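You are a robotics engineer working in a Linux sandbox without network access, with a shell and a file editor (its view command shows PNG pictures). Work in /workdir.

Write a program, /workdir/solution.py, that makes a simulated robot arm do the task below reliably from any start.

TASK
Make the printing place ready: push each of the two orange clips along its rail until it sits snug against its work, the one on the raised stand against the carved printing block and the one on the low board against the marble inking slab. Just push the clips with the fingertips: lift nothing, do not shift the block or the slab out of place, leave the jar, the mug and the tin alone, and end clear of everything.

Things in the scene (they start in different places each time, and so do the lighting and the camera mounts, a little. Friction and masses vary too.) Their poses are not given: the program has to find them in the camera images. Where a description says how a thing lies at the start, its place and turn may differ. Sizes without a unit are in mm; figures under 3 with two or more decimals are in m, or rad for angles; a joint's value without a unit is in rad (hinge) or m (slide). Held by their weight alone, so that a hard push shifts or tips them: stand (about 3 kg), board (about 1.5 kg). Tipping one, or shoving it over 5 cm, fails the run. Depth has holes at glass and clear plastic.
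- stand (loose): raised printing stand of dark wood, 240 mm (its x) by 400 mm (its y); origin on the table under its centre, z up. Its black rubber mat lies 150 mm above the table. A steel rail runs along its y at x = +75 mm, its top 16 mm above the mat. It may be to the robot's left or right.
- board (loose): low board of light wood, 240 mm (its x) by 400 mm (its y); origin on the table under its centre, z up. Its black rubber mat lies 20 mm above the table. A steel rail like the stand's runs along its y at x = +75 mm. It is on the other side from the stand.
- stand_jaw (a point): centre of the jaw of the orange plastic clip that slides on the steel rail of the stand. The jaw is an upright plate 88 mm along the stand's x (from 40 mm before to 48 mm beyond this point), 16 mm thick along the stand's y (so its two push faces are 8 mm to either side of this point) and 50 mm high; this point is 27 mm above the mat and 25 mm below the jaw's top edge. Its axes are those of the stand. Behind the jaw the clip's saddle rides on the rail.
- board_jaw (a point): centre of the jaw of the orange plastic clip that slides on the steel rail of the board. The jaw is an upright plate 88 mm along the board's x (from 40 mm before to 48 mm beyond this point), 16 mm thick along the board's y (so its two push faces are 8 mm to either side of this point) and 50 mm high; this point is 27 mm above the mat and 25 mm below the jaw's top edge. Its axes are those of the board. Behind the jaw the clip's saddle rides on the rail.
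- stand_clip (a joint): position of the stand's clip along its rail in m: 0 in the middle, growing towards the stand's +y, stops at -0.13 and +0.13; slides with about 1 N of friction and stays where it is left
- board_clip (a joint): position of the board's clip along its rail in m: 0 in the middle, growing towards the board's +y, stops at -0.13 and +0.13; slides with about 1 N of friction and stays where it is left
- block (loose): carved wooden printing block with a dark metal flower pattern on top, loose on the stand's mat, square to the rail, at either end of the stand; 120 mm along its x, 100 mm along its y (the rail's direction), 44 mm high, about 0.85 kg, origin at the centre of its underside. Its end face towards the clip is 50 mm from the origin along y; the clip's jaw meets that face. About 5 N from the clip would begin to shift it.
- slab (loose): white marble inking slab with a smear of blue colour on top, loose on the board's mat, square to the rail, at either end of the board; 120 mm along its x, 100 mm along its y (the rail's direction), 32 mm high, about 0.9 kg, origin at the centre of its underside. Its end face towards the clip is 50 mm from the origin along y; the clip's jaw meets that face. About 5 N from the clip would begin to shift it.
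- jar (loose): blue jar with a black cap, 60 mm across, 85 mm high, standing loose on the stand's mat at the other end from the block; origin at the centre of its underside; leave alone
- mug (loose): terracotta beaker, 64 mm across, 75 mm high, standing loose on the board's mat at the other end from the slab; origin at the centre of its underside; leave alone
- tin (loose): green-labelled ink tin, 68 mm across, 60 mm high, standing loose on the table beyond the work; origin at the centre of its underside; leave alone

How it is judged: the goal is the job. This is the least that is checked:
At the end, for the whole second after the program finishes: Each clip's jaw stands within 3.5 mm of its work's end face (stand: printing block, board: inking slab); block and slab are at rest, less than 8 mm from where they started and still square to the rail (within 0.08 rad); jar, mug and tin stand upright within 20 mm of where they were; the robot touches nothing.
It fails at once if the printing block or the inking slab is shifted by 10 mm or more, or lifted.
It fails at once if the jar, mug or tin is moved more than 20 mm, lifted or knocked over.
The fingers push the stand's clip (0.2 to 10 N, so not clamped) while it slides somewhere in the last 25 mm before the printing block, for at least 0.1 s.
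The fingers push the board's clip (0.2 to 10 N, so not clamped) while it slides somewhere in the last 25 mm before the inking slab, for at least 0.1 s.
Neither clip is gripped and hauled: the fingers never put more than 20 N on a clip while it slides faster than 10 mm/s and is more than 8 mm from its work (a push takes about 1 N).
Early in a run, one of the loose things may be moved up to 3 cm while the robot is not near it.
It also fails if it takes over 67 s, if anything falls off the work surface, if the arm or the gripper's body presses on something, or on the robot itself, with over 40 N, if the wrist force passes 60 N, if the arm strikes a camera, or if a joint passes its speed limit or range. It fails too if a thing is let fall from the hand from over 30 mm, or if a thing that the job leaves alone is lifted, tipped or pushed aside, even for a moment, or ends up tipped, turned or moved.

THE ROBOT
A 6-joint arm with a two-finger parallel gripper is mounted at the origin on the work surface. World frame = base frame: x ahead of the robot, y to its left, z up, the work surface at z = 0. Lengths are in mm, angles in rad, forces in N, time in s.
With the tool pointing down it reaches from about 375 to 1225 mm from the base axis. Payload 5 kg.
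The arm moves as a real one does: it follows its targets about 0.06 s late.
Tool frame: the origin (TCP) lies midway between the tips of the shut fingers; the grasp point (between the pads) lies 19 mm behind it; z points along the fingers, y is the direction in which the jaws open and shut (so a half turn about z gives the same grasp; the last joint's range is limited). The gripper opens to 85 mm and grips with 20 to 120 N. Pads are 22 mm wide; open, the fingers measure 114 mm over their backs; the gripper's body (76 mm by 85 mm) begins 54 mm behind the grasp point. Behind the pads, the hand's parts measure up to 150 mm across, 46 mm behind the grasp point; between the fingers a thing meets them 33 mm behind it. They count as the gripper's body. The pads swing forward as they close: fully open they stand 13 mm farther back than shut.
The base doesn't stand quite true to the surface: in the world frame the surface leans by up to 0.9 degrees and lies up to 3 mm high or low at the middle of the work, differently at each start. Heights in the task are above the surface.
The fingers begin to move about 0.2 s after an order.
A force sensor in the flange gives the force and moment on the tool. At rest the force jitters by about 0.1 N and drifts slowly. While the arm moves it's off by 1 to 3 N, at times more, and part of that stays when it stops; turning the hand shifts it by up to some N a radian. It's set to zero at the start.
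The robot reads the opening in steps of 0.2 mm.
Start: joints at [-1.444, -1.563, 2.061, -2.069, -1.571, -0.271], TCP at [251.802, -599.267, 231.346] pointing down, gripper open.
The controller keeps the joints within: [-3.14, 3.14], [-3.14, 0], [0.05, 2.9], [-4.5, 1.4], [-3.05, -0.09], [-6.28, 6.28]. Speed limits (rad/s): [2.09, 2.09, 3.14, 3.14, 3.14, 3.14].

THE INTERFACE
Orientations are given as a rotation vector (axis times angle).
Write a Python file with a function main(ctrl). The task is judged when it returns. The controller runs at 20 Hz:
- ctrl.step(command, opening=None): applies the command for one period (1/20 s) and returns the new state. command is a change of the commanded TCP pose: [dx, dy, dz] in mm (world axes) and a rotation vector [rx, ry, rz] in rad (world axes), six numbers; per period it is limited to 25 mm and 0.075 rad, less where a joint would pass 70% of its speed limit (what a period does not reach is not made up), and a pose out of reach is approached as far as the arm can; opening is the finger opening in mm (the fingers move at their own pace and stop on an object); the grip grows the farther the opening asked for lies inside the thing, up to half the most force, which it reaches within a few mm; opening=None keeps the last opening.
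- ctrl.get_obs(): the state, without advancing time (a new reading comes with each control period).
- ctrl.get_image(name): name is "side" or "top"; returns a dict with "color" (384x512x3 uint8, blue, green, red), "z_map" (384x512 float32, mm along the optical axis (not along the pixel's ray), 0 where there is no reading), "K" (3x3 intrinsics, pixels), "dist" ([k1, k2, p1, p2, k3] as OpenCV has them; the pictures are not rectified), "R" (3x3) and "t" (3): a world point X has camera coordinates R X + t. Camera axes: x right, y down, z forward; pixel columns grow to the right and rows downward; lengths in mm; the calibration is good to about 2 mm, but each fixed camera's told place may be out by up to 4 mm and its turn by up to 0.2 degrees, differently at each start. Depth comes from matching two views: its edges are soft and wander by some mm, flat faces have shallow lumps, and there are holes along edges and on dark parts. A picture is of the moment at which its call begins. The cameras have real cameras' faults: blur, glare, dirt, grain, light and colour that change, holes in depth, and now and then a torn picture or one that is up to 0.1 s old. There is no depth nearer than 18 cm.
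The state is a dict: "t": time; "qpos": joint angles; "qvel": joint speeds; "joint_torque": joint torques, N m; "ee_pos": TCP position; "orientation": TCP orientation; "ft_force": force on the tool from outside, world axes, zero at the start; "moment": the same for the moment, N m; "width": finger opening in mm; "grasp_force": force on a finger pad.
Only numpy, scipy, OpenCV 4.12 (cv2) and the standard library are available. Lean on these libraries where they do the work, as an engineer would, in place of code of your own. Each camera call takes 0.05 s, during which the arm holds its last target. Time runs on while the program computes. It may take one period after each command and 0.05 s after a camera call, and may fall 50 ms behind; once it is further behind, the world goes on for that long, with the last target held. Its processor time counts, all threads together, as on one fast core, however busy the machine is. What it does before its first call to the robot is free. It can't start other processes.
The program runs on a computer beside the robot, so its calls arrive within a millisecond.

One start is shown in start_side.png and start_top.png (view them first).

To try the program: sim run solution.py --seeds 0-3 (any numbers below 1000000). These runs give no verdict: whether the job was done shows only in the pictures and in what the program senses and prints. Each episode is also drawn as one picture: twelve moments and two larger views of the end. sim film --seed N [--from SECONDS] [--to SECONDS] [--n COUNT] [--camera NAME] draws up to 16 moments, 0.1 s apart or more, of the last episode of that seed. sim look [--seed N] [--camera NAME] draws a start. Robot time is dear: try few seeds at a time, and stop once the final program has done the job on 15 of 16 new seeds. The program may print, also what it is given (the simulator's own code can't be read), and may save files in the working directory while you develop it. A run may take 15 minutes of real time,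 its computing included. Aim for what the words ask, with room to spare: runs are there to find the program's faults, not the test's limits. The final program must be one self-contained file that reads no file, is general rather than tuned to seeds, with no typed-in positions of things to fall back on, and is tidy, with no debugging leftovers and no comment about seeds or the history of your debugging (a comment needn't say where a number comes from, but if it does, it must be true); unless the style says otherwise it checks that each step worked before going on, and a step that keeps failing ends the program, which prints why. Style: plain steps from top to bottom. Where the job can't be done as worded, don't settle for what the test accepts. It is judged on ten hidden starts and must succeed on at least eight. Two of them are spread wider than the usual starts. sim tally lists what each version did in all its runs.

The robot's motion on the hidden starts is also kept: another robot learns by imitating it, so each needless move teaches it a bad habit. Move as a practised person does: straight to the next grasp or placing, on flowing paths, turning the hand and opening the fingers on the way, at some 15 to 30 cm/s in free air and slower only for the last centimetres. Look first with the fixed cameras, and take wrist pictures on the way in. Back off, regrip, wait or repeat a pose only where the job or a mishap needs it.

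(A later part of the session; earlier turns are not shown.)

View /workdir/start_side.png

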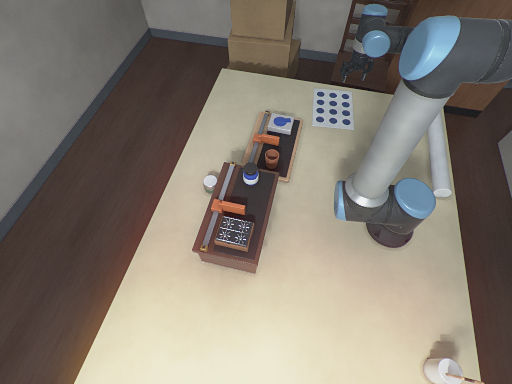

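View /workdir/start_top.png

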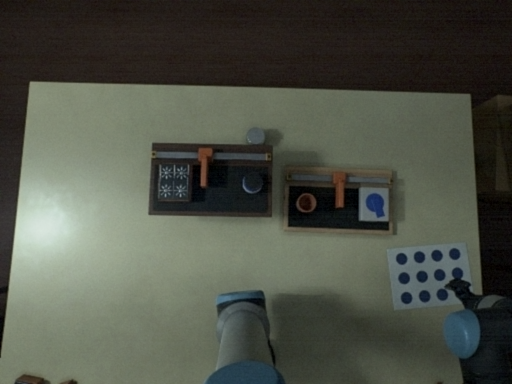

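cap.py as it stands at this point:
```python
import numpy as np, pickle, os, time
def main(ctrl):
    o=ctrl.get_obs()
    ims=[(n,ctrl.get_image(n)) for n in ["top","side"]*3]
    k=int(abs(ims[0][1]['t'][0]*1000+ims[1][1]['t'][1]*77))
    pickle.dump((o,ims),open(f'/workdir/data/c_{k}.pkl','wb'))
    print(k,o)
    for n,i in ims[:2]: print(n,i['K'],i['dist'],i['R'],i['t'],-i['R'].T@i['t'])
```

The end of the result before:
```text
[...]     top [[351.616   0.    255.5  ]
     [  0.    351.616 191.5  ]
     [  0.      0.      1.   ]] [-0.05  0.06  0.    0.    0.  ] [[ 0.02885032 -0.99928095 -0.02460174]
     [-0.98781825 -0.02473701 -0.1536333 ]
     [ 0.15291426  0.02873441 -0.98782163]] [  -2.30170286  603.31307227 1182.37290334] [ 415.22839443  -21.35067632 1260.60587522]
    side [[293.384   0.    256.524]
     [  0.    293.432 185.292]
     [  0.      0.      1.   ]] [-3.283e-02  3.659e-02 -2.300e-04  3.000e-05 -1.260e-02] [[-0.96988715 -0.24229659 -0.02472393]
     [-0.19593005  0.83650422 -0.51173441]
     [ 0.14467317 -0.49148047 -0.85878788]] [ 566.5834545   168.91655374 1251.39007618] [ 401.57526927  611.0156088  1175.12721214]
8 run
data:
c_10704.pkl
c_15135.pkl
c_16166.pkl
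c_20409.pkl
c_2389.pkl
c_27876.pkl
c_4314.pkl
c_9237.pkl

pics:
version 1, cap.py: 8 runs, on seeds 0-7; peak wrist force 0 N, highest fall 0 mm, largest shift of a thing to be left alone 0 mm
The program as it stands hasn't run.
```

```bash
cd /workdir; i=0; for k in 9237 27876 4314 20409 16166 15135 2389 10704; do mv data/c_$k.pkl data/s$i.pkl; i=$((i+1)); done
cat > v.py <<'E'
import pickle,cv2,numpy as np
for name in ['top','side']:
  T=[]
  for s in range(8):
    o,ims=pickle.load(open(f'data/s{s}.pkl','rb'))
    T.append(dict(ims[:2])[name]['color'])
  T.append(T[0]*0)
  cv2.imwrite(f'all_{name}.png',np.vstack([np.hstack(T[i:i+3]) for i in (0,3,6)]))
o,ims=pickle.load(open('data/s0.pkl','rb'))
R=[]
for (n,i),box in zip(ims[:2],[(120,270,120,420),(90,290,140,340)]):
  c=i['color'][box[0]:box[1],box[2]:box[3]]; z=i['z_map']
  v,u=np.mgrid[:384,:512]
  p=cv2.undistortPoints(np.stack([u,v],-1).reshape(-1,1,2).astype(float),i['K'],i['dist']).reshape(384,512,2)
  X=(np.dstack([p,np.ones((384,512))])*z[...,None]-i['t'])@i['R']
  h=cv2.applyColorMap(np.clip((X[...,2]+10),0,255).astype(np.uint8),cv2.COLORMAP_TURBO);h[z==0]=0
  h=h[box[0]:box[1],box[2]:box[3]]
  cv2.imwrite(f'z_{n}.png',cv2.resize((np.vstack if n=='top' else np.hstack)([c,h]),None,fx=4,fy=4,interpolation=cv2.INTER_NEAREST))
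E
python3 v.py
```

View /workdir/all_top.png

View /workdir/all_side.png

View /workdir/z_top.png

View /workdir/z_side.png

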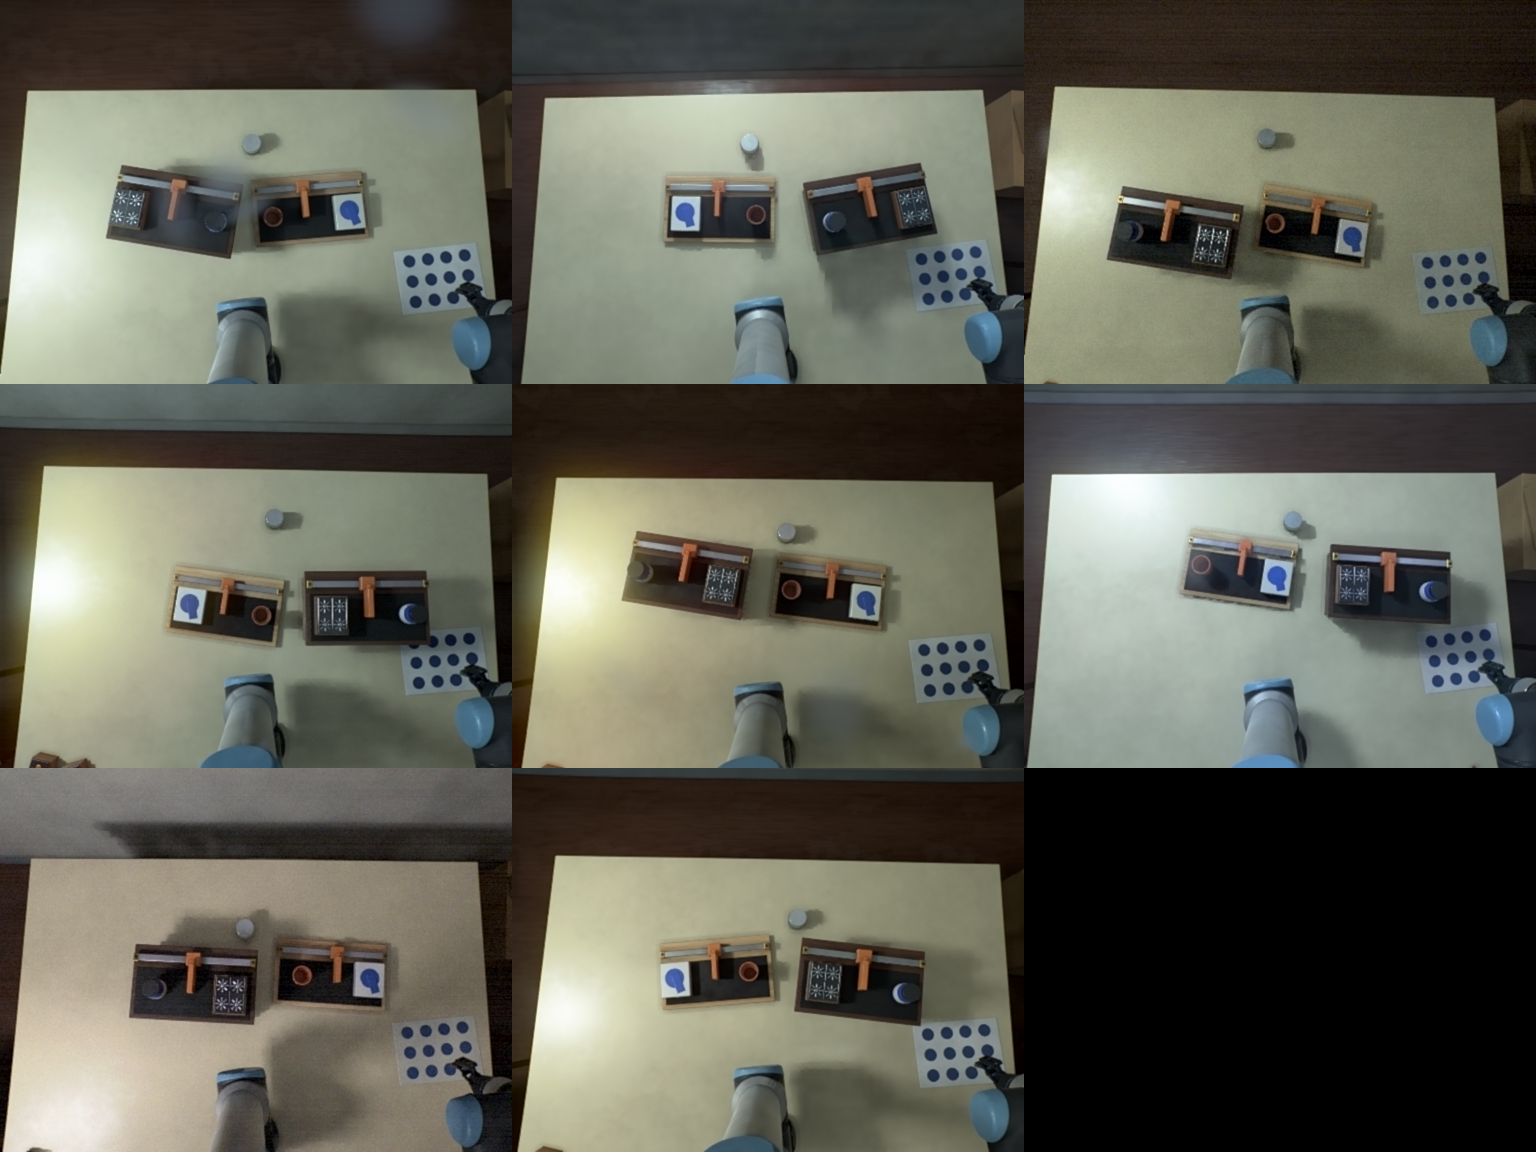

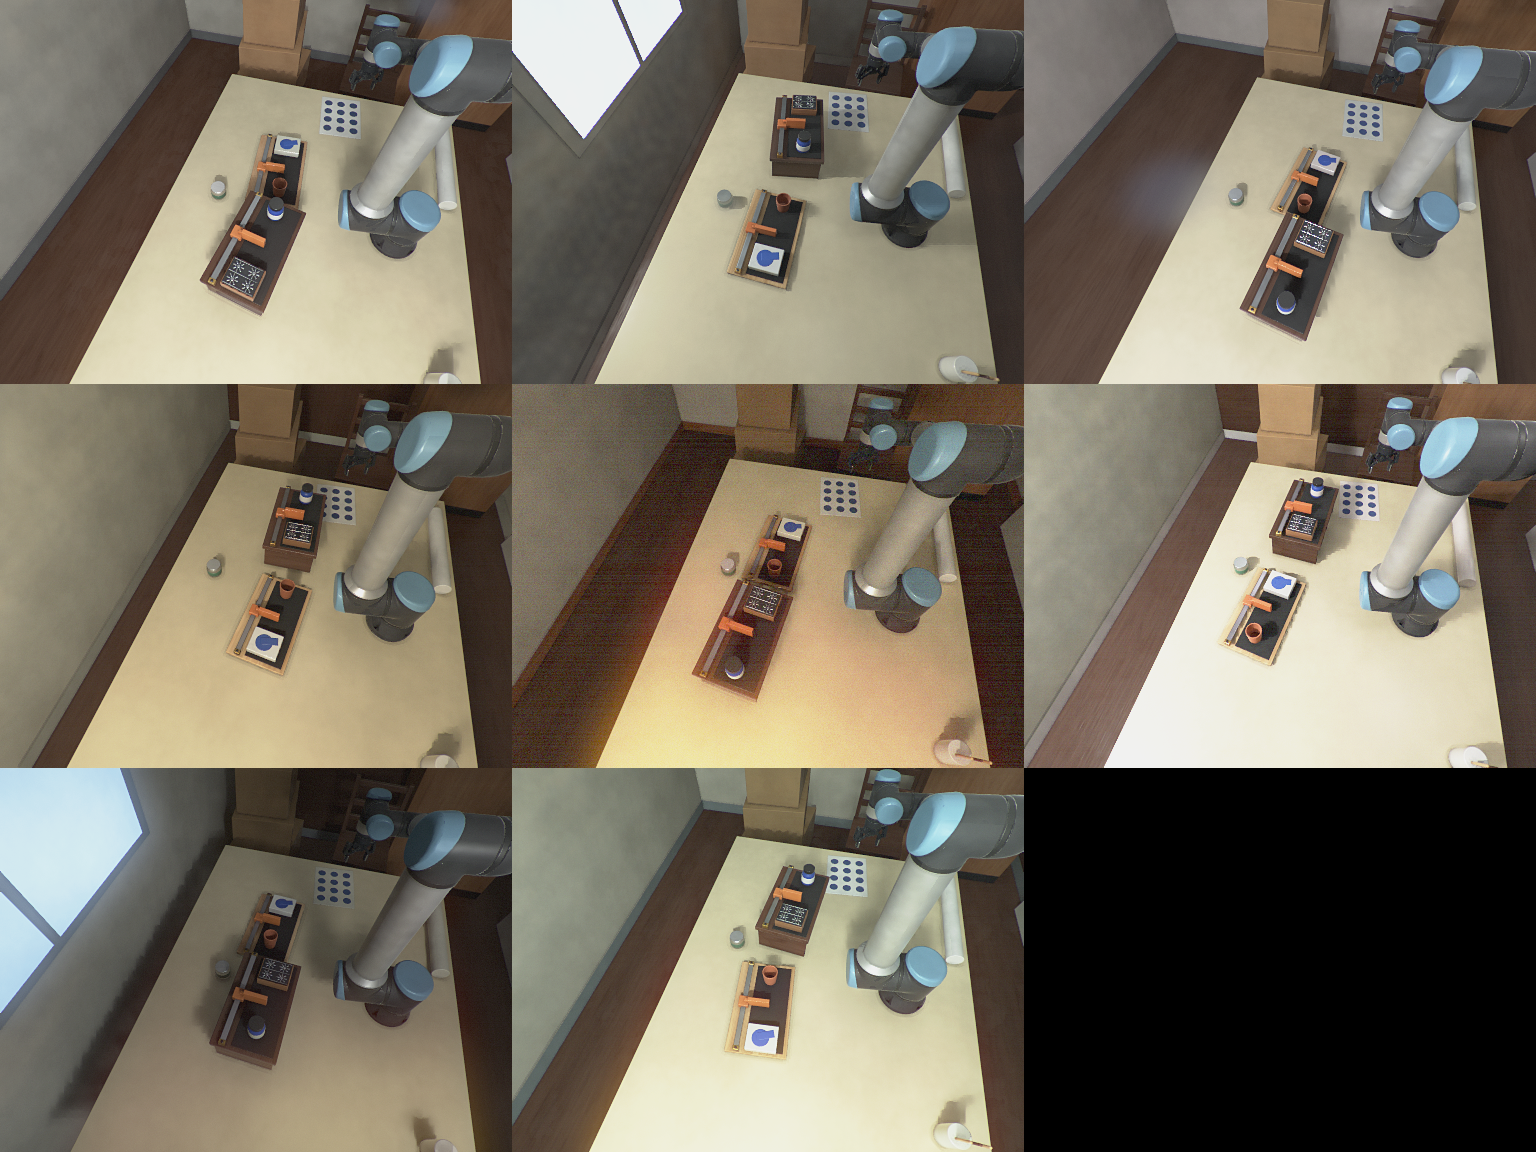

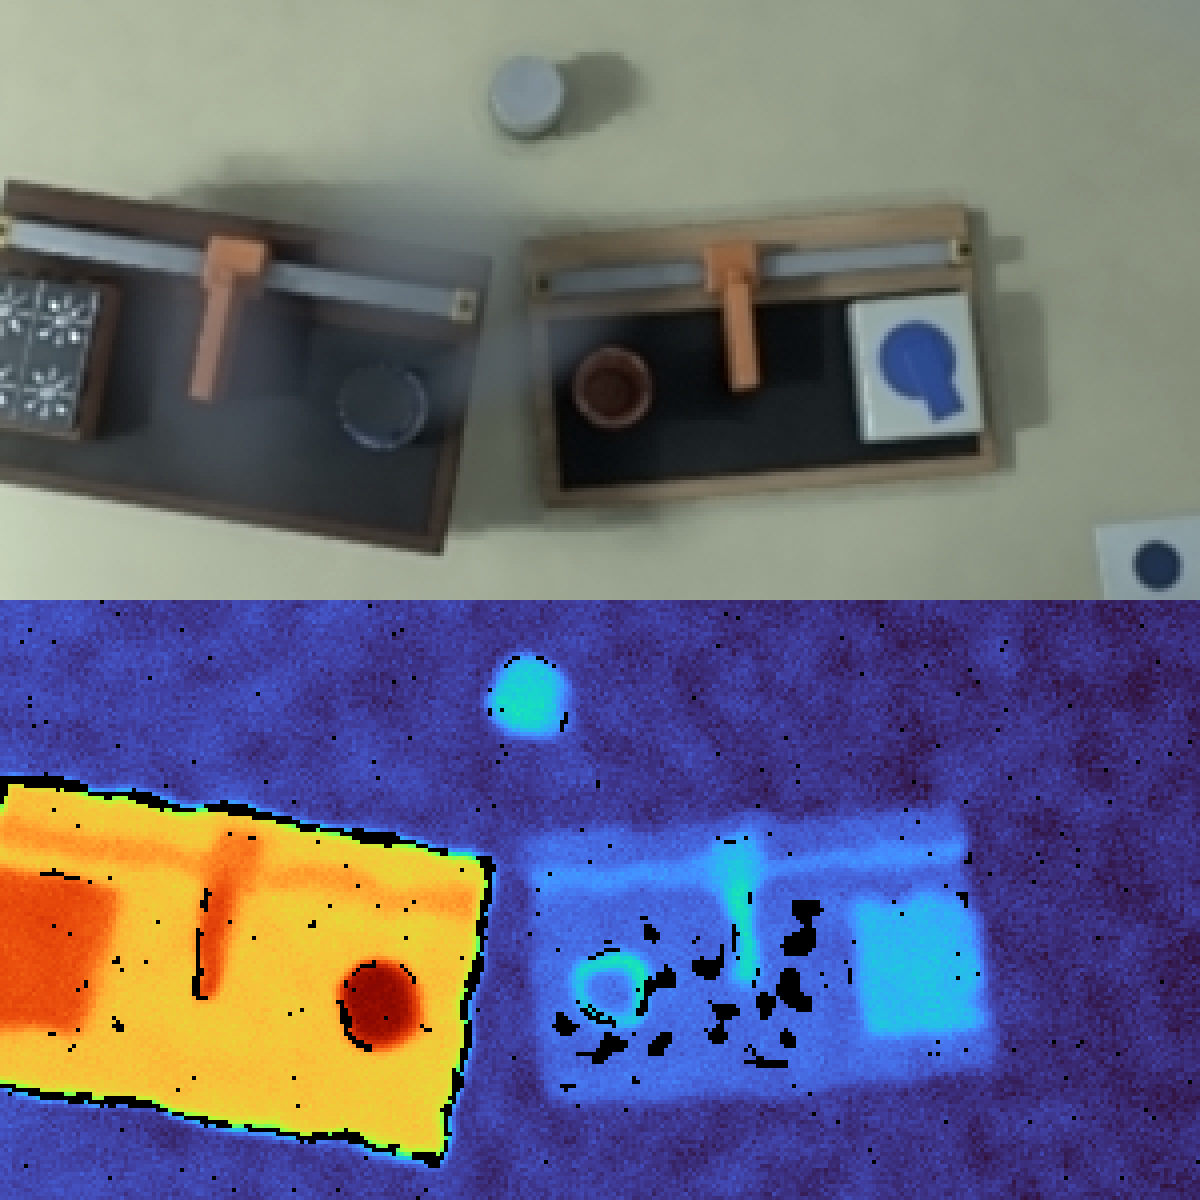

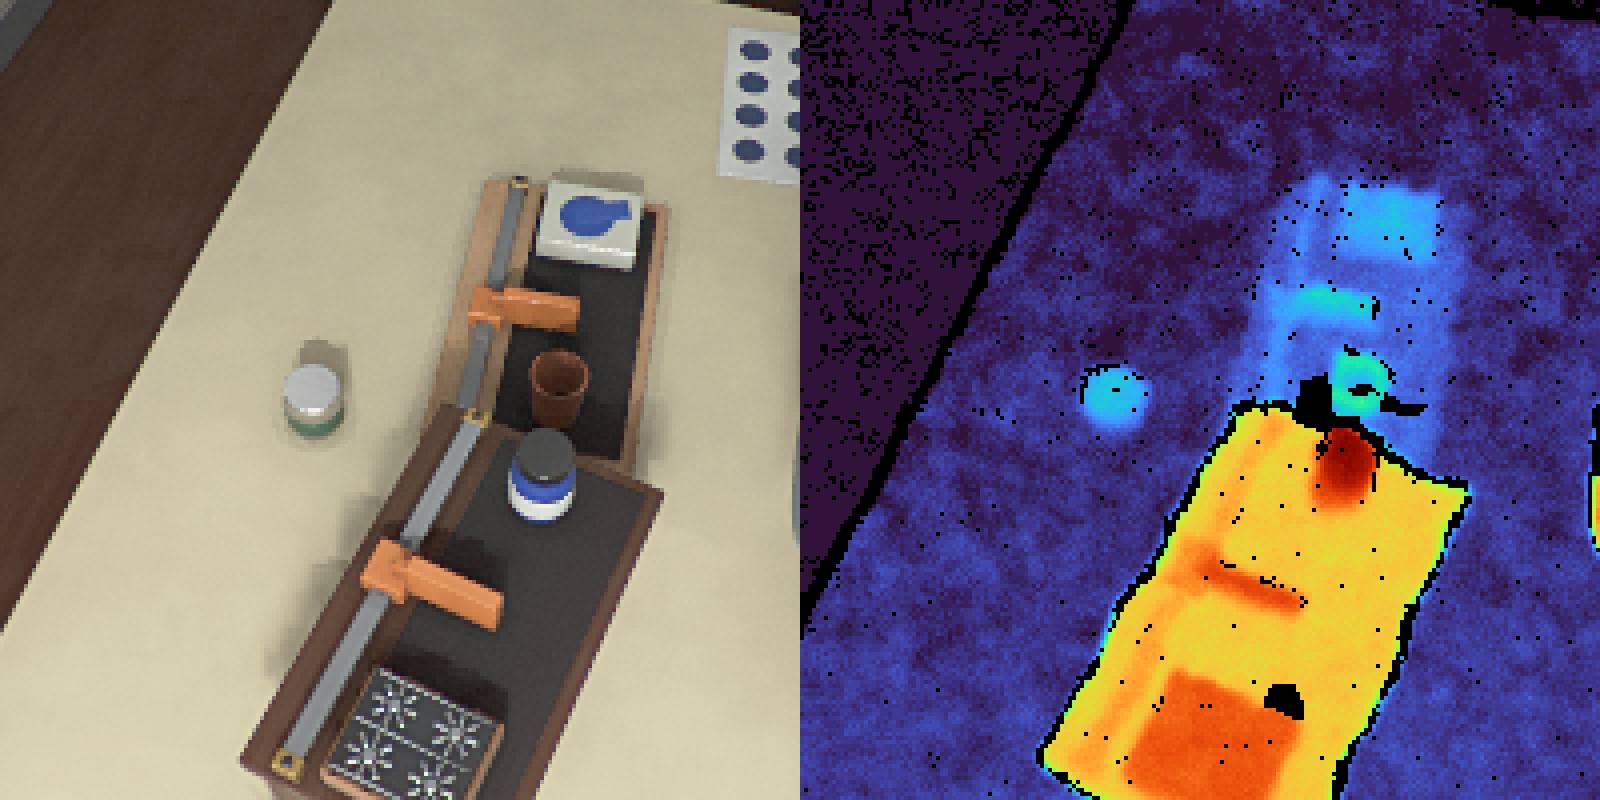

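```bash
cd /workdir; cat > cap.py <<'E'
import numpy as np, pickle
def main(ctrl):
    o=ctrl.get_obs(); ims=[];ts=[]
    for k in range(14):
        for n in ["top","side"]:
            ts.append(ctrl.get_obs()['t']); ims.append((n,ctrl.get_image(n)))
        for _ in range(8): ctrl.step([0]*6)
    k=int(abs(ims[0][1]['t'][0]*1000+ims[1][1]['t'][1]*77))
    pickle.dump((ts,ims),open(f'/workdir/data/c_{k}.pkl','wb'))
    print('KEY',k)
E
sim run cap.py --seeds 8-15 > out.txt; i=8; for k in $(grep KEY out.txt | awk '{print $2}'); do mv data/c_$k.pkl data/s$i.pkl; i=$((i+1)); done; grep seed out.txt
cat > v2.py <<'E'
import pickle,cv2,numpy as np
T=[]
for s in range(8,16):
    ts,ims=pickle.load(open(f'data/s{s}.pkl','rb'))
    tops=[i for n,i in ims if n=='top']
    def d(a,b):
        m=(a['z_map']>0)&(b['z_map']>0)&(np.abs(a['z_map']-b['z_map'])>15)
        return cv2.morphologyEx(m.astype(np.uint8),cv2.MORPH_OPEN,np.ones((2,2)))[100:290,60:450].sum()
    print(s,[int(d(a,tops[0])) for a in tops[1:]],round(ts[-1],1))
    a,b=tops[0]['color'],tops[-1]['color']
    T.append(np.hstack([a,b,cv2.absdiff(a,b)*3])[110:290])
cv2.imwrite('d.png',np.vstack(T))
E
python3 v2.py
```

View /workdir/d.png

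```text
seed 8: ran (8.3 s)
seed 9: ran (8.3 s)
seed 10: ran (8.3 s)
seed 11: ran (8.3 s)
seed 12: ran (8.3 s)
seed 13: ran (8.3 s)
seed 14: ran (8.3 s)
seed 15: ran (8.3 s)
seed 8 drawn, picture: /workdir/pics/film_16_8.png
seed 9 drawn, picture: /workdir/pics/film_16_9.png
seed 10 drawn, picture: /workdir/pics/film_16_10.png
seed 11 drawn, picture: /workdir/pics/film_16_11.png
seed 12 drawn, picture: /workdir/pics/film_16_12.png
seed 13 drawn, picture: /workdir/pics/film_16_13.png
seed 14 drawn, picture: /workdir/pics/film_16_14.png
seed 15 drawn, picture: /workdir/pics/film_16_15.png
8 [41, 59, 44, 38, 56, 63, 103, 63, 95, 124, 84, 54, 38] 6.5
9 [79, 101, 48, 70, 58, 76, 33, 36, 82, 71, 46, 58, 72] 6.5
10 [111, 63, 44, 64, 88, 94, 127, 119, 91, 94, 97, 109, 89] 6.5
11 [39, 58, 34, 66, 47, 75, 54, 93, 97, 48, 76, 48, 76] 6.5
12 [114, 85, 77, 102, 87, 71, 50, 73, 65, 87, 76, 62, 134] 6.5
13 [27, 41, 79, 52, 30, 60, 66, 88, 63, 26, 36, 101, 6] 6.5
14 [121, 102, 113, 122, 159, 123, 93, 84, 115, 94, 104, 88, 109] 6.5
15 [70, 26, 81, 28, 44, 39, 70, 42, 72, 27, 70, 71, 28] 6.5
```

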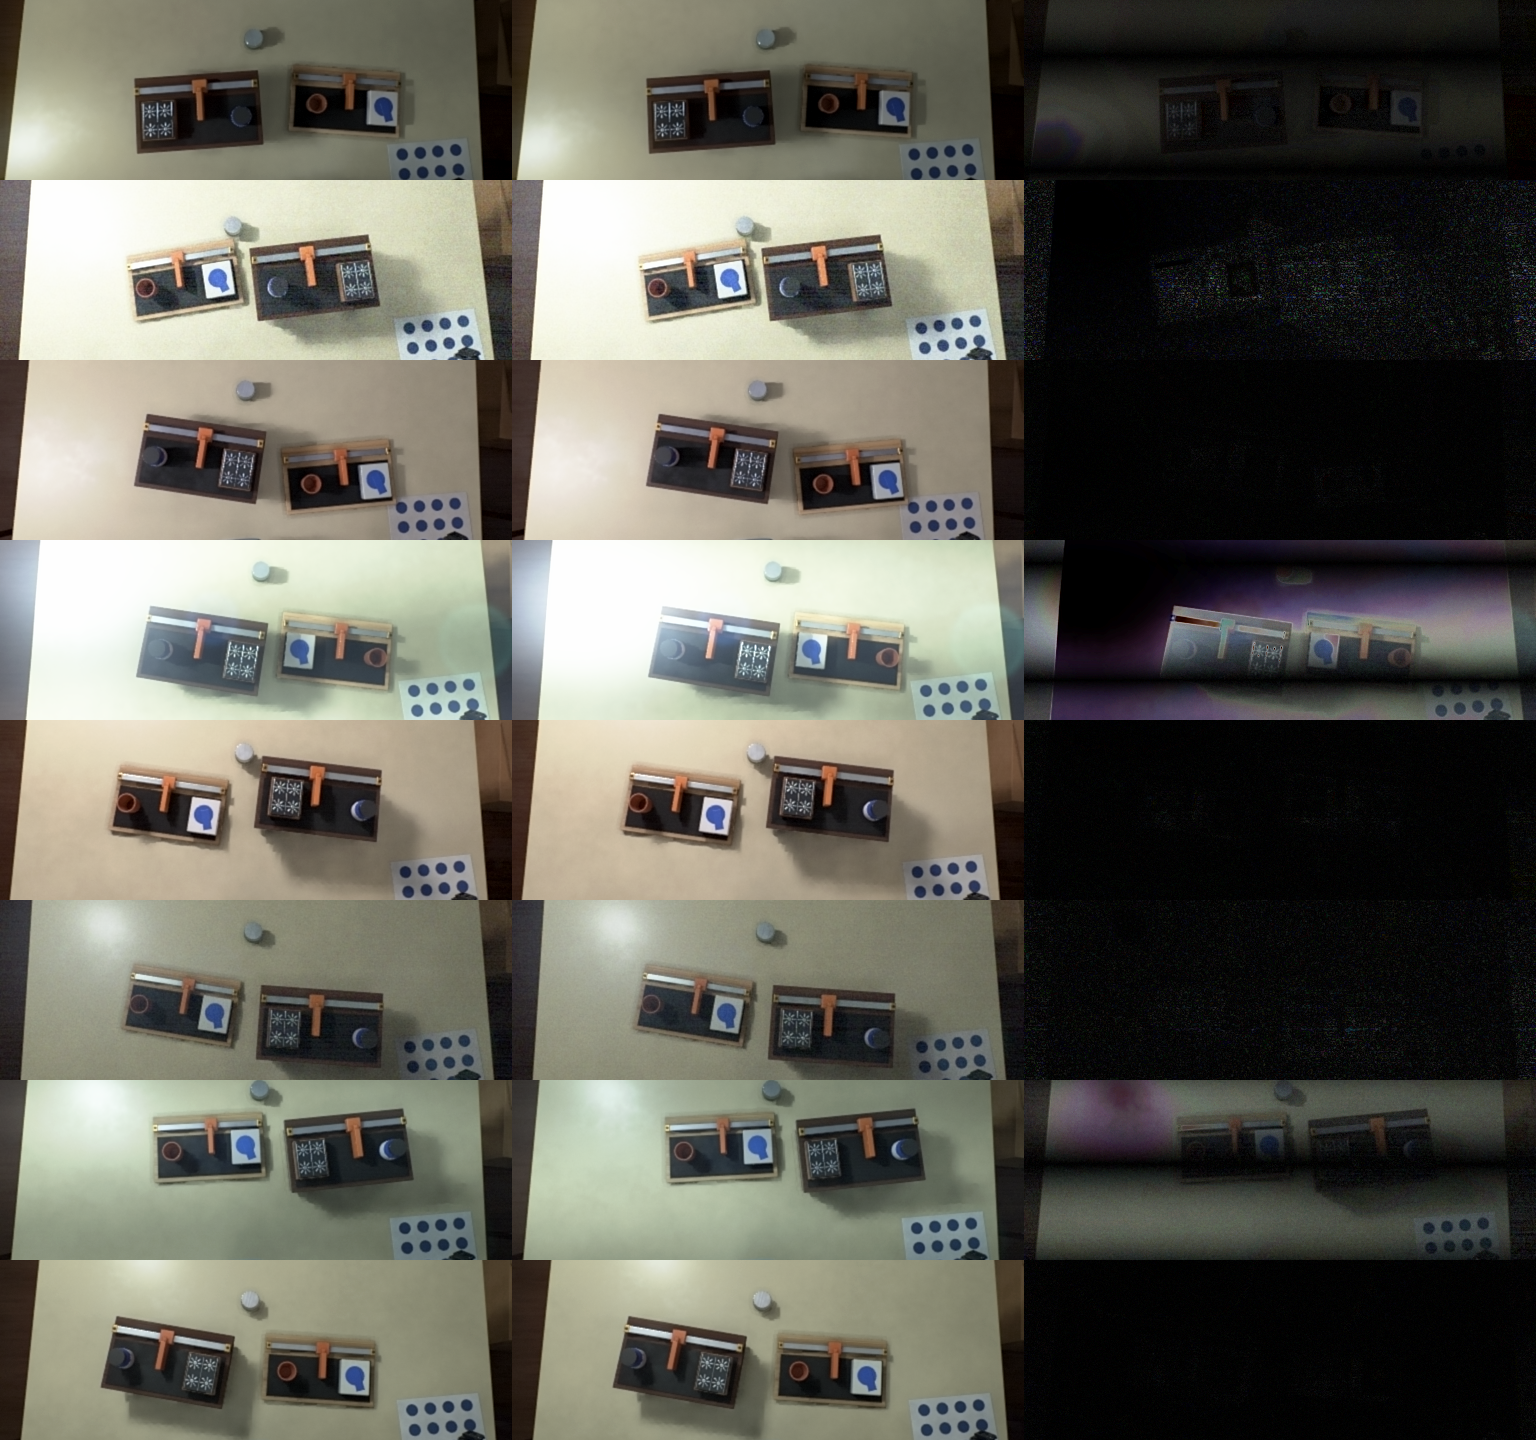

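```bash
cd /workdir; cat > per.py <<'E'
import numpy as np, cv2
def turn(yaw):
    c,s=np.cos(yaw),np.sin(yaw); return np.array([[c,-s],[s,c]])
class View:
    def __init__(s,img,plane=None):
        s.img=img; s.depth=img['z_map']; s.eye=-img['R'].T@img['t']
        s.plane=np.zeros(3) if plane is None else plane
    def sample(s,centre,yaw,half,cell,level,src=None):
        n=(np.array(half)/cell).astype(int); size=tuple(2*n+1)
        A=np.eye(3); A[:2,:2]=turn(yaw)*cell; A[:2,2]=centre-A[:2,:2]@n
        W=np.vstack([A[:2],s.plane@A+[0,0,level]])
        M=s.img['R']@W; M[:,2]+=s.img['t']
        mu,mv=cv2.initUndistortRectifyMap(s.img['K'],s.img['dist'],np.linalg.inv(M),np.eye(3),size,cv2.CV_32FC1)
        if src is not None: return cv2.remap(src,mu,mv,cv2.INTER_LINEAR)
        z=cv2.remap(s.depth,mu,mv,cv2.INTER_NEAREST)
        w=M[2,0]*np.arange(size[0])+M[2,1]*np.arange(size[1])[:,None]+M[2,2]
        eh=s.eye[2]-s.plane@[*s.eye[:2],1]
        return np.where(z>0,eh-(eh-level)*z/w,np.nan).astype(np.float32)
    def level(s):
        c=np.array([600.,0]);half=(350,650)
        y,x=np.mgrid[-650:651:10,250:951:10]
        for tol in (25,8,6):
            h=s.sample(c,0,half,10,0); m=np.abs(h)<tol
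            s.plane=s.plane+np.linalg.lstsq(np.c_[x[m],y[m],np.ones(m.sum())],h[m],rcond=None)[0]
def votes(v,c,yaw,half,cell,low,top):
    h=v.sample(c,yaw,half,cell,(low+top)/2)
    return np.where(h<top+12,np.clip((h-low)/4,-1,1),0).astype(np.float32)
def box(vs,c,yaws,reach,cell,size,low,top):
    best=None
    for yaw in yaws:
        half=np.array(size)/2+reach
        V=sum(votes(v,c,yaw,half,cell,low,top) for v in vs)/len(vs)
        k=tuple(int(x) for x in 2*(np.array(size)//(2*cell))+1)
        S=cv2.blur(V,k)[k[1]//2:V.shape[0]-k[1]//2,k[0]//2:V.shape[1]-k[0]//2]
        if best is None or S.max()>best[0]: best=(S.max(),yaw,S)
    sc,yaw,S=best
    m=cv2.moments(np.maximum(S-(sc-4/max(size)),0))
    p=(np.array([m['m10'],m['m01']])/m['m00']-(np.array(S.shape[::-1])-1)/2)*cell
    return c+turn(yaw)@p,yaw,sc
E
cat > t.py <<'E'
import pickle,time
from per import *
np.set_printoptions(precision=1,suppress=True,linewidth=200)
T=[]
for s in range(16):
    _,ims=pickle.load(open(f'data/s{s}.pkl','rb'))
    vs=[View(i) for n,i in ims[:2]]
    for v in vs:v.level()
    print(s,[v.plane@[600,0,1] for v in vs],[v.plane[:2]*1000 for v in vs])
    row=[]
    for mat,H in((150,44),(20,32)):
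        t0=time.process_time()
        c,yaw,sc=box(vs[:1],np.array([620.,0]),np.arange(-.6,.61,.1),np.array([350,500]),10,(240,400),mat-10,mat)
        for v in vs:
            c2,y2,sc=box([v],c,yaw+np.arange(-.08,.081,.01),20,4,(240,400),mat-10,mat)
            if v is vs[0]: c0,y0=c2,y2
            w,_,sw=box([v],c0,[y0],np.array([50,170]),2,(120,100),mat+H-16,mat+H)
            w=turn(-y0)@(w-c0)
            j,_,sj=box([v],c0,[y0],np.array([10,50]),2,(80,16),mat+26,mat+52)
            j=turn(-y0)@(j-c0)
            print('   ',mat,c2,round(y2,2),'%.2f'%sc,'| c',turn(-y0)@(c2-c0),'work',w,'%.2f'%sw,'jaw',j,'%.2f'%sj,'gap %.1f'%(abs(w[1]-j[1])-58))
        for v in vs:
            h=v.sample(c0,y0,(140,220),2,mat+40)
            im=cv2.applyColorMap(np.clip(np.nan_to_num(h-mat+20)*2.2,0,255).astype(np.uint8),cv2.COLORMAP_TURBO);im[np.isnan(h)]=0
            row.append(im)
        row.append(vs[0].sample(c0,y0,(140,220),2,mat+40,vs[0].img['color']))
    T.append(np.hstack(row))
cv2.imwrite('d.png',np.vstack([np.hstack(T[i:i+2]) for i in range(0,16,2)]))
E
python3 t.py
```

View /workdir/d.png

```text
0 [np.float64(3.9381092798932587), np.float64(0.3459558536295906)] [array([-1.4,  9.3]), array([-6.2,  9.8])]
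    150 [535.3 246.5] -0.17 0.54 | c [0. 0.] work [-16.  130.4] 0.76 jaw [ 9.9 -5. ] 0.82 gap 77.5
    150 [527.1 242.1] -0.15 0.53 | c [-7.3 -5.7] work [-24.4 133.7] 0.80 jaw [ 7.8 -6.2] 0.97 gap 81.9
    20 [ 550.6 -201.6] 0.05 0.60 | c [0. 0.] work [ -19.8 -131.3] 0.86 jaw [ 9.9 19.8] 0.68 gap 93.1
    20 [ 546.9 -206.4] 0.07 0.47 | c [-3.9 -4.5] work [ -24.3 -126.3] 0.83 jaw [ 9.4 21.2] 0.96 gap 89.5
1 [np.float64(-11.739669297951066), np.float64(-6.129735311833263)] [array([-14.1,   2.6]), array([-15.1,  -1.5])]
    150 [ 534.9 -333.7] 0.17 0.51 | c [0. 0.] work [ -26.  -121.4] 0.80 jaw [ 9.6 10.5] 0.87 gap 73.9
    150 [ 536.7 -341.2] 0.15 0.45 | c [ 0.6 -7.7] work [ -28.3 -126.7] 0.75 jaw [10.  -2.4] 0.95 gap 66.3
    20 [553.4 180.2] -0.02 0.63 | c [0. 0.] work [-19.5 113.2] 0.90 jaw [ 9.9 -0. ] 0.76 gap 55.2
    20 [555.7 166.4] -0.03 0.57 | c [  2.6 -13.8] work [-18.6 101. ] 0.89 jaw [ 10.  -11.4] 0.91 gap 54.4
2 [np.float64(1.2502892059635475), np.float64(2.854259265189334)] [array([ 4.8, 10.5]), array([ 5.4, 10.9])]
    150 [459.6 321. ] -0.11 0.48 | c [0. 0.] work [ -25.5 -127.9] 0.72 jaw [ 9.6 13.5] 0.87 gap 83.4
    150 [460.5 323.6] -0.13 0.49 | c [0.6 2.8] work [ -24.9 -119.7] 0.71 jaw [10.  21.1] 0.81 gap 82.8
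    20 [ 493.4 -134.8] -0.15 0.58 | c [0. 0.] work [ -19.8 -135.4] 0.90 jaw [ 9.9 -5.8] 0.69 gap 71.6
    20 [ 497.9 -131.7] -0.12 0.52 | c [3.9 3.8] work [ -15.8 -127.8] 0.84 jaw [9.7 4.7] 0.81 gap 74.5
3 [np.float64(0.5124138558029685), np.float64(-2.811793439521349)] [array([14.1,  1.4]), array([13.4, -0. ])]
    150 [ 476.7 -344.8] -0.0 0.45 | c [0. 0.] work [-25.8 123.6] 0.73 jaw [10.   3.8] 0.82 gap 61.8
    150 [ 479.5 -347.1] 0.01 0.45 | c [ 2.7 -2.3] work [-29.7 124.6] 0.82 jaw [ 9.1 10.3] 0.92 gap 56.4
    20 [479.9 126.5] -0.11 0.59 | c [0. 0.] work [-15.6 117.8] 0.87 jaw [ 9.8 -1. ] 0.54 gap 60.7
    20 [478.5 126.5] -0.12 0.59 | c [-1.4 -0.2] work [-18.2 120.5] 0.91 jaw [ 9.4 -0.3] 0.99 gap 62.8
4 [np.float64(-1.674860319201115), np.float64(-2.93320736989377)] [array([-10.8,  -4. ]), array([-10.5,  -1.1])]
    150 [600.2 276.4] -0.14 0.50 | c [0. 0.] work [ -20.4 -128. ] 0.79 jaw [ 9.8 -4.8] 0.92 gap 65.2
    150 [599.9 272.6] -0.14 0.53 | c [ 0.2 -3.8] work [ -18.8 -122.5] 0.77 jaw [ 9.9 -1.5] 0.93 gap 63.1
    20 [ 561.6 -213.2] -0.12 0.57 | c [0. 0.] work [ -23.8 -126.6] 0.94 jaw [ 9.8 -0.9] 0.64 gap 67.8
    20 [ 567.6 -217.5] -0.11 0.53 | c [ 6.5 -3.5] work [ -22.3 -125.7] 0.81 jaw [9.9 2.1] 0.75 gap 69.8
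5 [np.float64(-1.0088441058133473), np.float64(3.620806678760289)] [array([-0.8, 13.4]), array([-1. , 14.4])]
    150 [ 552.6 -370.3] -0.07 0.48 | c [0. 0.] work [-13.9 135.3] 0.80 jaw [10.  16.7] 0.89 gap 60.7
    150 [ 556.5 -361.1] -0.08 0.42 | c [3.3 9.5] work [-14.9 140.4] 0.84 jaw [ 9.8 26. ] 0.89 gap 56.5
    20 [629.6 135.1] -0.16 0.62 | c [0. 0.] work [ -16.2 -137.8] 0.89 jaw [  9.9 -10.8] 0.83 gap 69.0
    20 [628.9 135.6] -0.16 0.57 | c [-0.7  0.4] work [ -14.8 -135. ] 0.92 jaw [ 8.6 -7.2] 0.99 gap 69.8
6 [np.float64(-3.8949437405212897), np.float64(2.237810128979276)] [array([-10.7,  -0.7]), array([-9.3,  1.2])]
    150 [520.2 186.4] -0.01 0.51 | c [0. 0.] work [ -32.7 -121.3] 0.80 jaw [9.9 2.6] 0.82 gap 65.9
    150 [524.3 185.6] -0.05 0.51 | c [ 4.  -0.8] work [ -29.7 -114.1] 0.79 jaw [10.   4.1] 0.93 gap 60.2
    20 [ 567.2 -283.6] -0.07 0.53 | c [0. 0.] work [ -10.7 -129.5] 0.95 jaw [  9.7 -13.5] 0.95 gap 58.0
    20 [ 566.1 -274. ] -0.06 0.41 | c [-1.7  9.5] work [ -11.5 -127.3] 0.81 jaw [10.  -9.2] 0.82 gap 60.1
7 [np.float64(0.9288821025797924), np.float64(3.0810882276160245)] [array([ 9. , 11.2]), array([ 5.9, 11.4])]
    150 [ 528.5 -285. ] -0.1 0.49 | c [0. 0.] work [-25.1 119.9] 0.80 jaw [9.3 1.8] 0.93 gap 60.1
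    150 [ 531.5 -284.6] -0.06 0.47 | c [3.  0.7] work [-23.1 124.2] 0.80 jaw [9.9 4.9] 0.87 gap 61.4
    20 [558.3 199.6] 0.09 0.60 | c [0. 0.] work [-21.2 136.4] 0.93 jaw [10.  -3.1] 0.73 gap 81.5
    20 [561.6 197.3] 0.11 0.58 | c [ 3.  -2.6] work [-20.5 138.9] 0.60 jaw [ 9.9 -1.6] 0.80 gap 82.4
8 [np.float64(3.5557057177085416), np.float64(1.2813906711296648)] [array([-6.1, -1.1]), array([-7. , -3.4])]
    150 [494.3 166.6] 0.09 0.48 | c [0. 0.] work [-21.1 116. ] 0.69 jaw [  9.9 -12.8] 0.71 gap 70.8
    150 [494.1 162.4] 0.08 0.52 | c [-0.6 -4.2] work [-23.2 116.7] 0.77 jaw [  9.5 -15.7] 0.97 gap 74.4
    20 [ 547.2 -344.8] -0.05 0.54 | c [0. 0.] work [ -21.4 -125.3] 0.87 jaw [ 9.9 -0.5] 0.98 gap 66.8
    20 [ 543.6 -349.6] -0.04 0.52 | c [-3.3 -5. ] work [ -22.2 -129.1] 0.91 jaw [ 9.2 -0.2] 0.97 gap 70.9
9 [np.float64(-5.625151687201328), np.float64(-4.55721302664843)] [array([-10.4,  -5.1]), array([-13.8,  -1.9])]
    150 [ 547.6 -193.2] 0.09 0.53 | c [0. 0.] work [ -28.8 -121. ] 0.76 jaw [10.  16.9] 0.83 gap 79.9
    150 [ 543.8 -190. ] 0.09 0.46 | c [-3.5  3.6] work [ -31.5 -110.8] 0.71 jaw [ 9.4 20.9] 0.98 gap 73.7
    20 [562.1 256.6] 0.15 0.60 | c [0. 0.] work [ -23.4 -126.4] 0.84 jaw [ 9.7 10.4] 0.76 gap 78.8
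    20 [556.2 259.3] 0.15 0.58 | c [-5.4  3.6] work [ -31.5 -120. ] 0.80 jaw [ 9.  14.6] 0.88 gap 76.6
10 [np.float64(4.521963698379179), np.float64(-9.02146506804108)] [array([-12. ,   7.6]), array([-15.7,   6.4])]
    150 [516.3 160.9] -0.12 0.50 | c [0. 0.] work [ -20.2 -123.5] 0.70 jaw [ 9.7 -6.6] 0.82 gap 58.9
    150 [512.3 165. ] -0.12 0.52 | c [-4.5  3.6] work [ -23.4 -118.1] 0.80 jaw [ 8.7 -1.5] 0.97 gap 58.6
    20 [ 468.3 -318.9] 0.13 0.52 | c [0. 0.] work [ -29.7 -118.8] 0.90 jaw [ 9.9 -6.5] 0.92 gap 54.4
    20 [ 467.3 -322.2] 0.12 0.47 | c [-1.4 -3.1] work [ -28.8 -123.3] 0.86 jaw [ 9.8 -8.6] 0.82 gap 56.8
11 [np.float64(0.7957923572319471), np.float64(3.0199531549115624)] [array([ 2.4, -6.4]), array([ 2.8, -3.6])]
    150 [501.7 185.2] -0.14 0.52 | c [0. 0.] work [ -21.5 -132.5] 0.68 jaw [9.8 4.2] 0.82 gap 78.7
    150 [505.4 185. ] -0.17 0.50 | c [3.8 0.4] work [ -16.5 -127.9] 0.68 jaw [9.9 8. ] 0.91 gap 77.9
    20 [ 502.  -272.4] -0.12 0.58 | c [0. 0.] work [-14.2 128.4] 0.87 jaw [ 10.  -10.6] 0.93 gap 81.0
    20 [ 510.4 -265.6] -0.12 0.49 | c [7.5 7.7] work [-14.2 134.7] 0.89 jaw [10.  -8.2] 0.85 gap 84.9
12 [np.float64(-0.15685545791979383), np.float64(0.9733177866708242)] [array([10.6, -5. ]), array([ 8.8, -8. ])]
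    150 [ 602.2 -209.7] -0.13 0.47 | c [0. 0.] work [-18.1 105.7] 0.81 jaw [10. 15.] 0.92 gap 32.7
    150 [ 606.8 -214. ] -0.12 0.45 | c [ 5.2 -3.7] work [-17.6 110.7] 0.82 jaw [ 9.6 14.7] 0.94 gap 38.0
    20 [596.9 304.1] -0.11 0.58 | c [0. 0.] work [ -28.1 -134. ] 0.88 jaw [9.3 8. ] 0.88 gap 84.0
    20 [594.8 302.1] -0.14 0.61 | c [-1.9 -2.3] work [ -29.5 -136.5] 0.87 jaw [10.   5.7] 0.73 gap 84.2
13 [np.float64(-0.1429358510318357), np.float64(-4.651725582237636)] [array([-8.7,  3.3]), array([-13.4,   4.3])]
    150 [ 445.3 -206.4] -0.1 0.49 | c [0. 0.] work [-16.4 119.4] 0.74 jaw [ 9.9 22. ] 0.94 gap 39.4
    150 [ 439.3 -208.1] -0.1 0.48 | c [-5.8 -2.3] work [-21.7 117.6] 0.86 jaw [ 9.  14.7] 0.94 gap 45.0
    20 [522.9 270.3] -0.16 0.62 | c [0. 0.] work [ -14.8 -129.3] 0.82 jaw [ 10.  -17.2] 0.73 gap 54.1
    20 [517.9 268. ] -0.14 0.60 | c [-4.5 -3.1] work [ -21.1 -133.7] 0.89 jaw [  8.5 -20.8] 0.95 gap 54.9
14 [np.float64(3.478042650382477), np.float64(-1.4546004285039702)] [array([ 6.6, -7. ]), array([ 8.1, -7.5])]
    150 [ 617.3 -307.8] 0.13 0.47 | c [0. 0.] work [-18.9 132.5] 0.77 jaw [  9.5 -19. ] 0.93 gap 93.5
    150 [ 620.5 -312.9] 0.14 0.43 | c [ 2.5 -5.6] work [-16.  129.7] 0.82 jaw [  9.8 -20.5] 0.89 gap 92.2
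    20 [635.6 162.5] 0.09 0.60 | c [0. 0.] work [ -11.3 -133.1] 0.83 jaw [  9.9 -14.7] 0.71 gap 60.3
    20 [639.2 153.8] 0.07 0.60 | c [ 2.8 -9. ] work [ -10.2 -139.2] 0.91 jaw [  9.9 -19.3] 0.82 gap 61.8
15 [np.float64(-6.667754120377218), np.float64(-3.0471008776724817)] [array([-1. , 12.5]), array([-0.1, 10.8])]
    150 [511.1 299.4] -0.16 0.51 | c [0. 0.] work [ -17.6 -122.9] 0.79 jaw [10.   7.3] 0.92 gap 72.1
    150 [509.2 295.5] -0.16 0.50 | c [-1.2 -4.1] work [ -21.2 -123.9] 0.83 jaw [ 9.7 10.5] 0.97 gap 76.4
    20 [ 498.1 -213.8] -0.05 0.60 | c [0. 0.] work [ -18.8 -124.3] 0.84 jaw [ 9.8 -8.5] 0.71 gap 57.7
    20 [ 496.2 -216.8] -0.05 0.48 | c [-1.8 -3.1] work [ -21.2 -119.8] 0.83 jaw [ 8.8 -4.7] 0.84 gap 57.0
```

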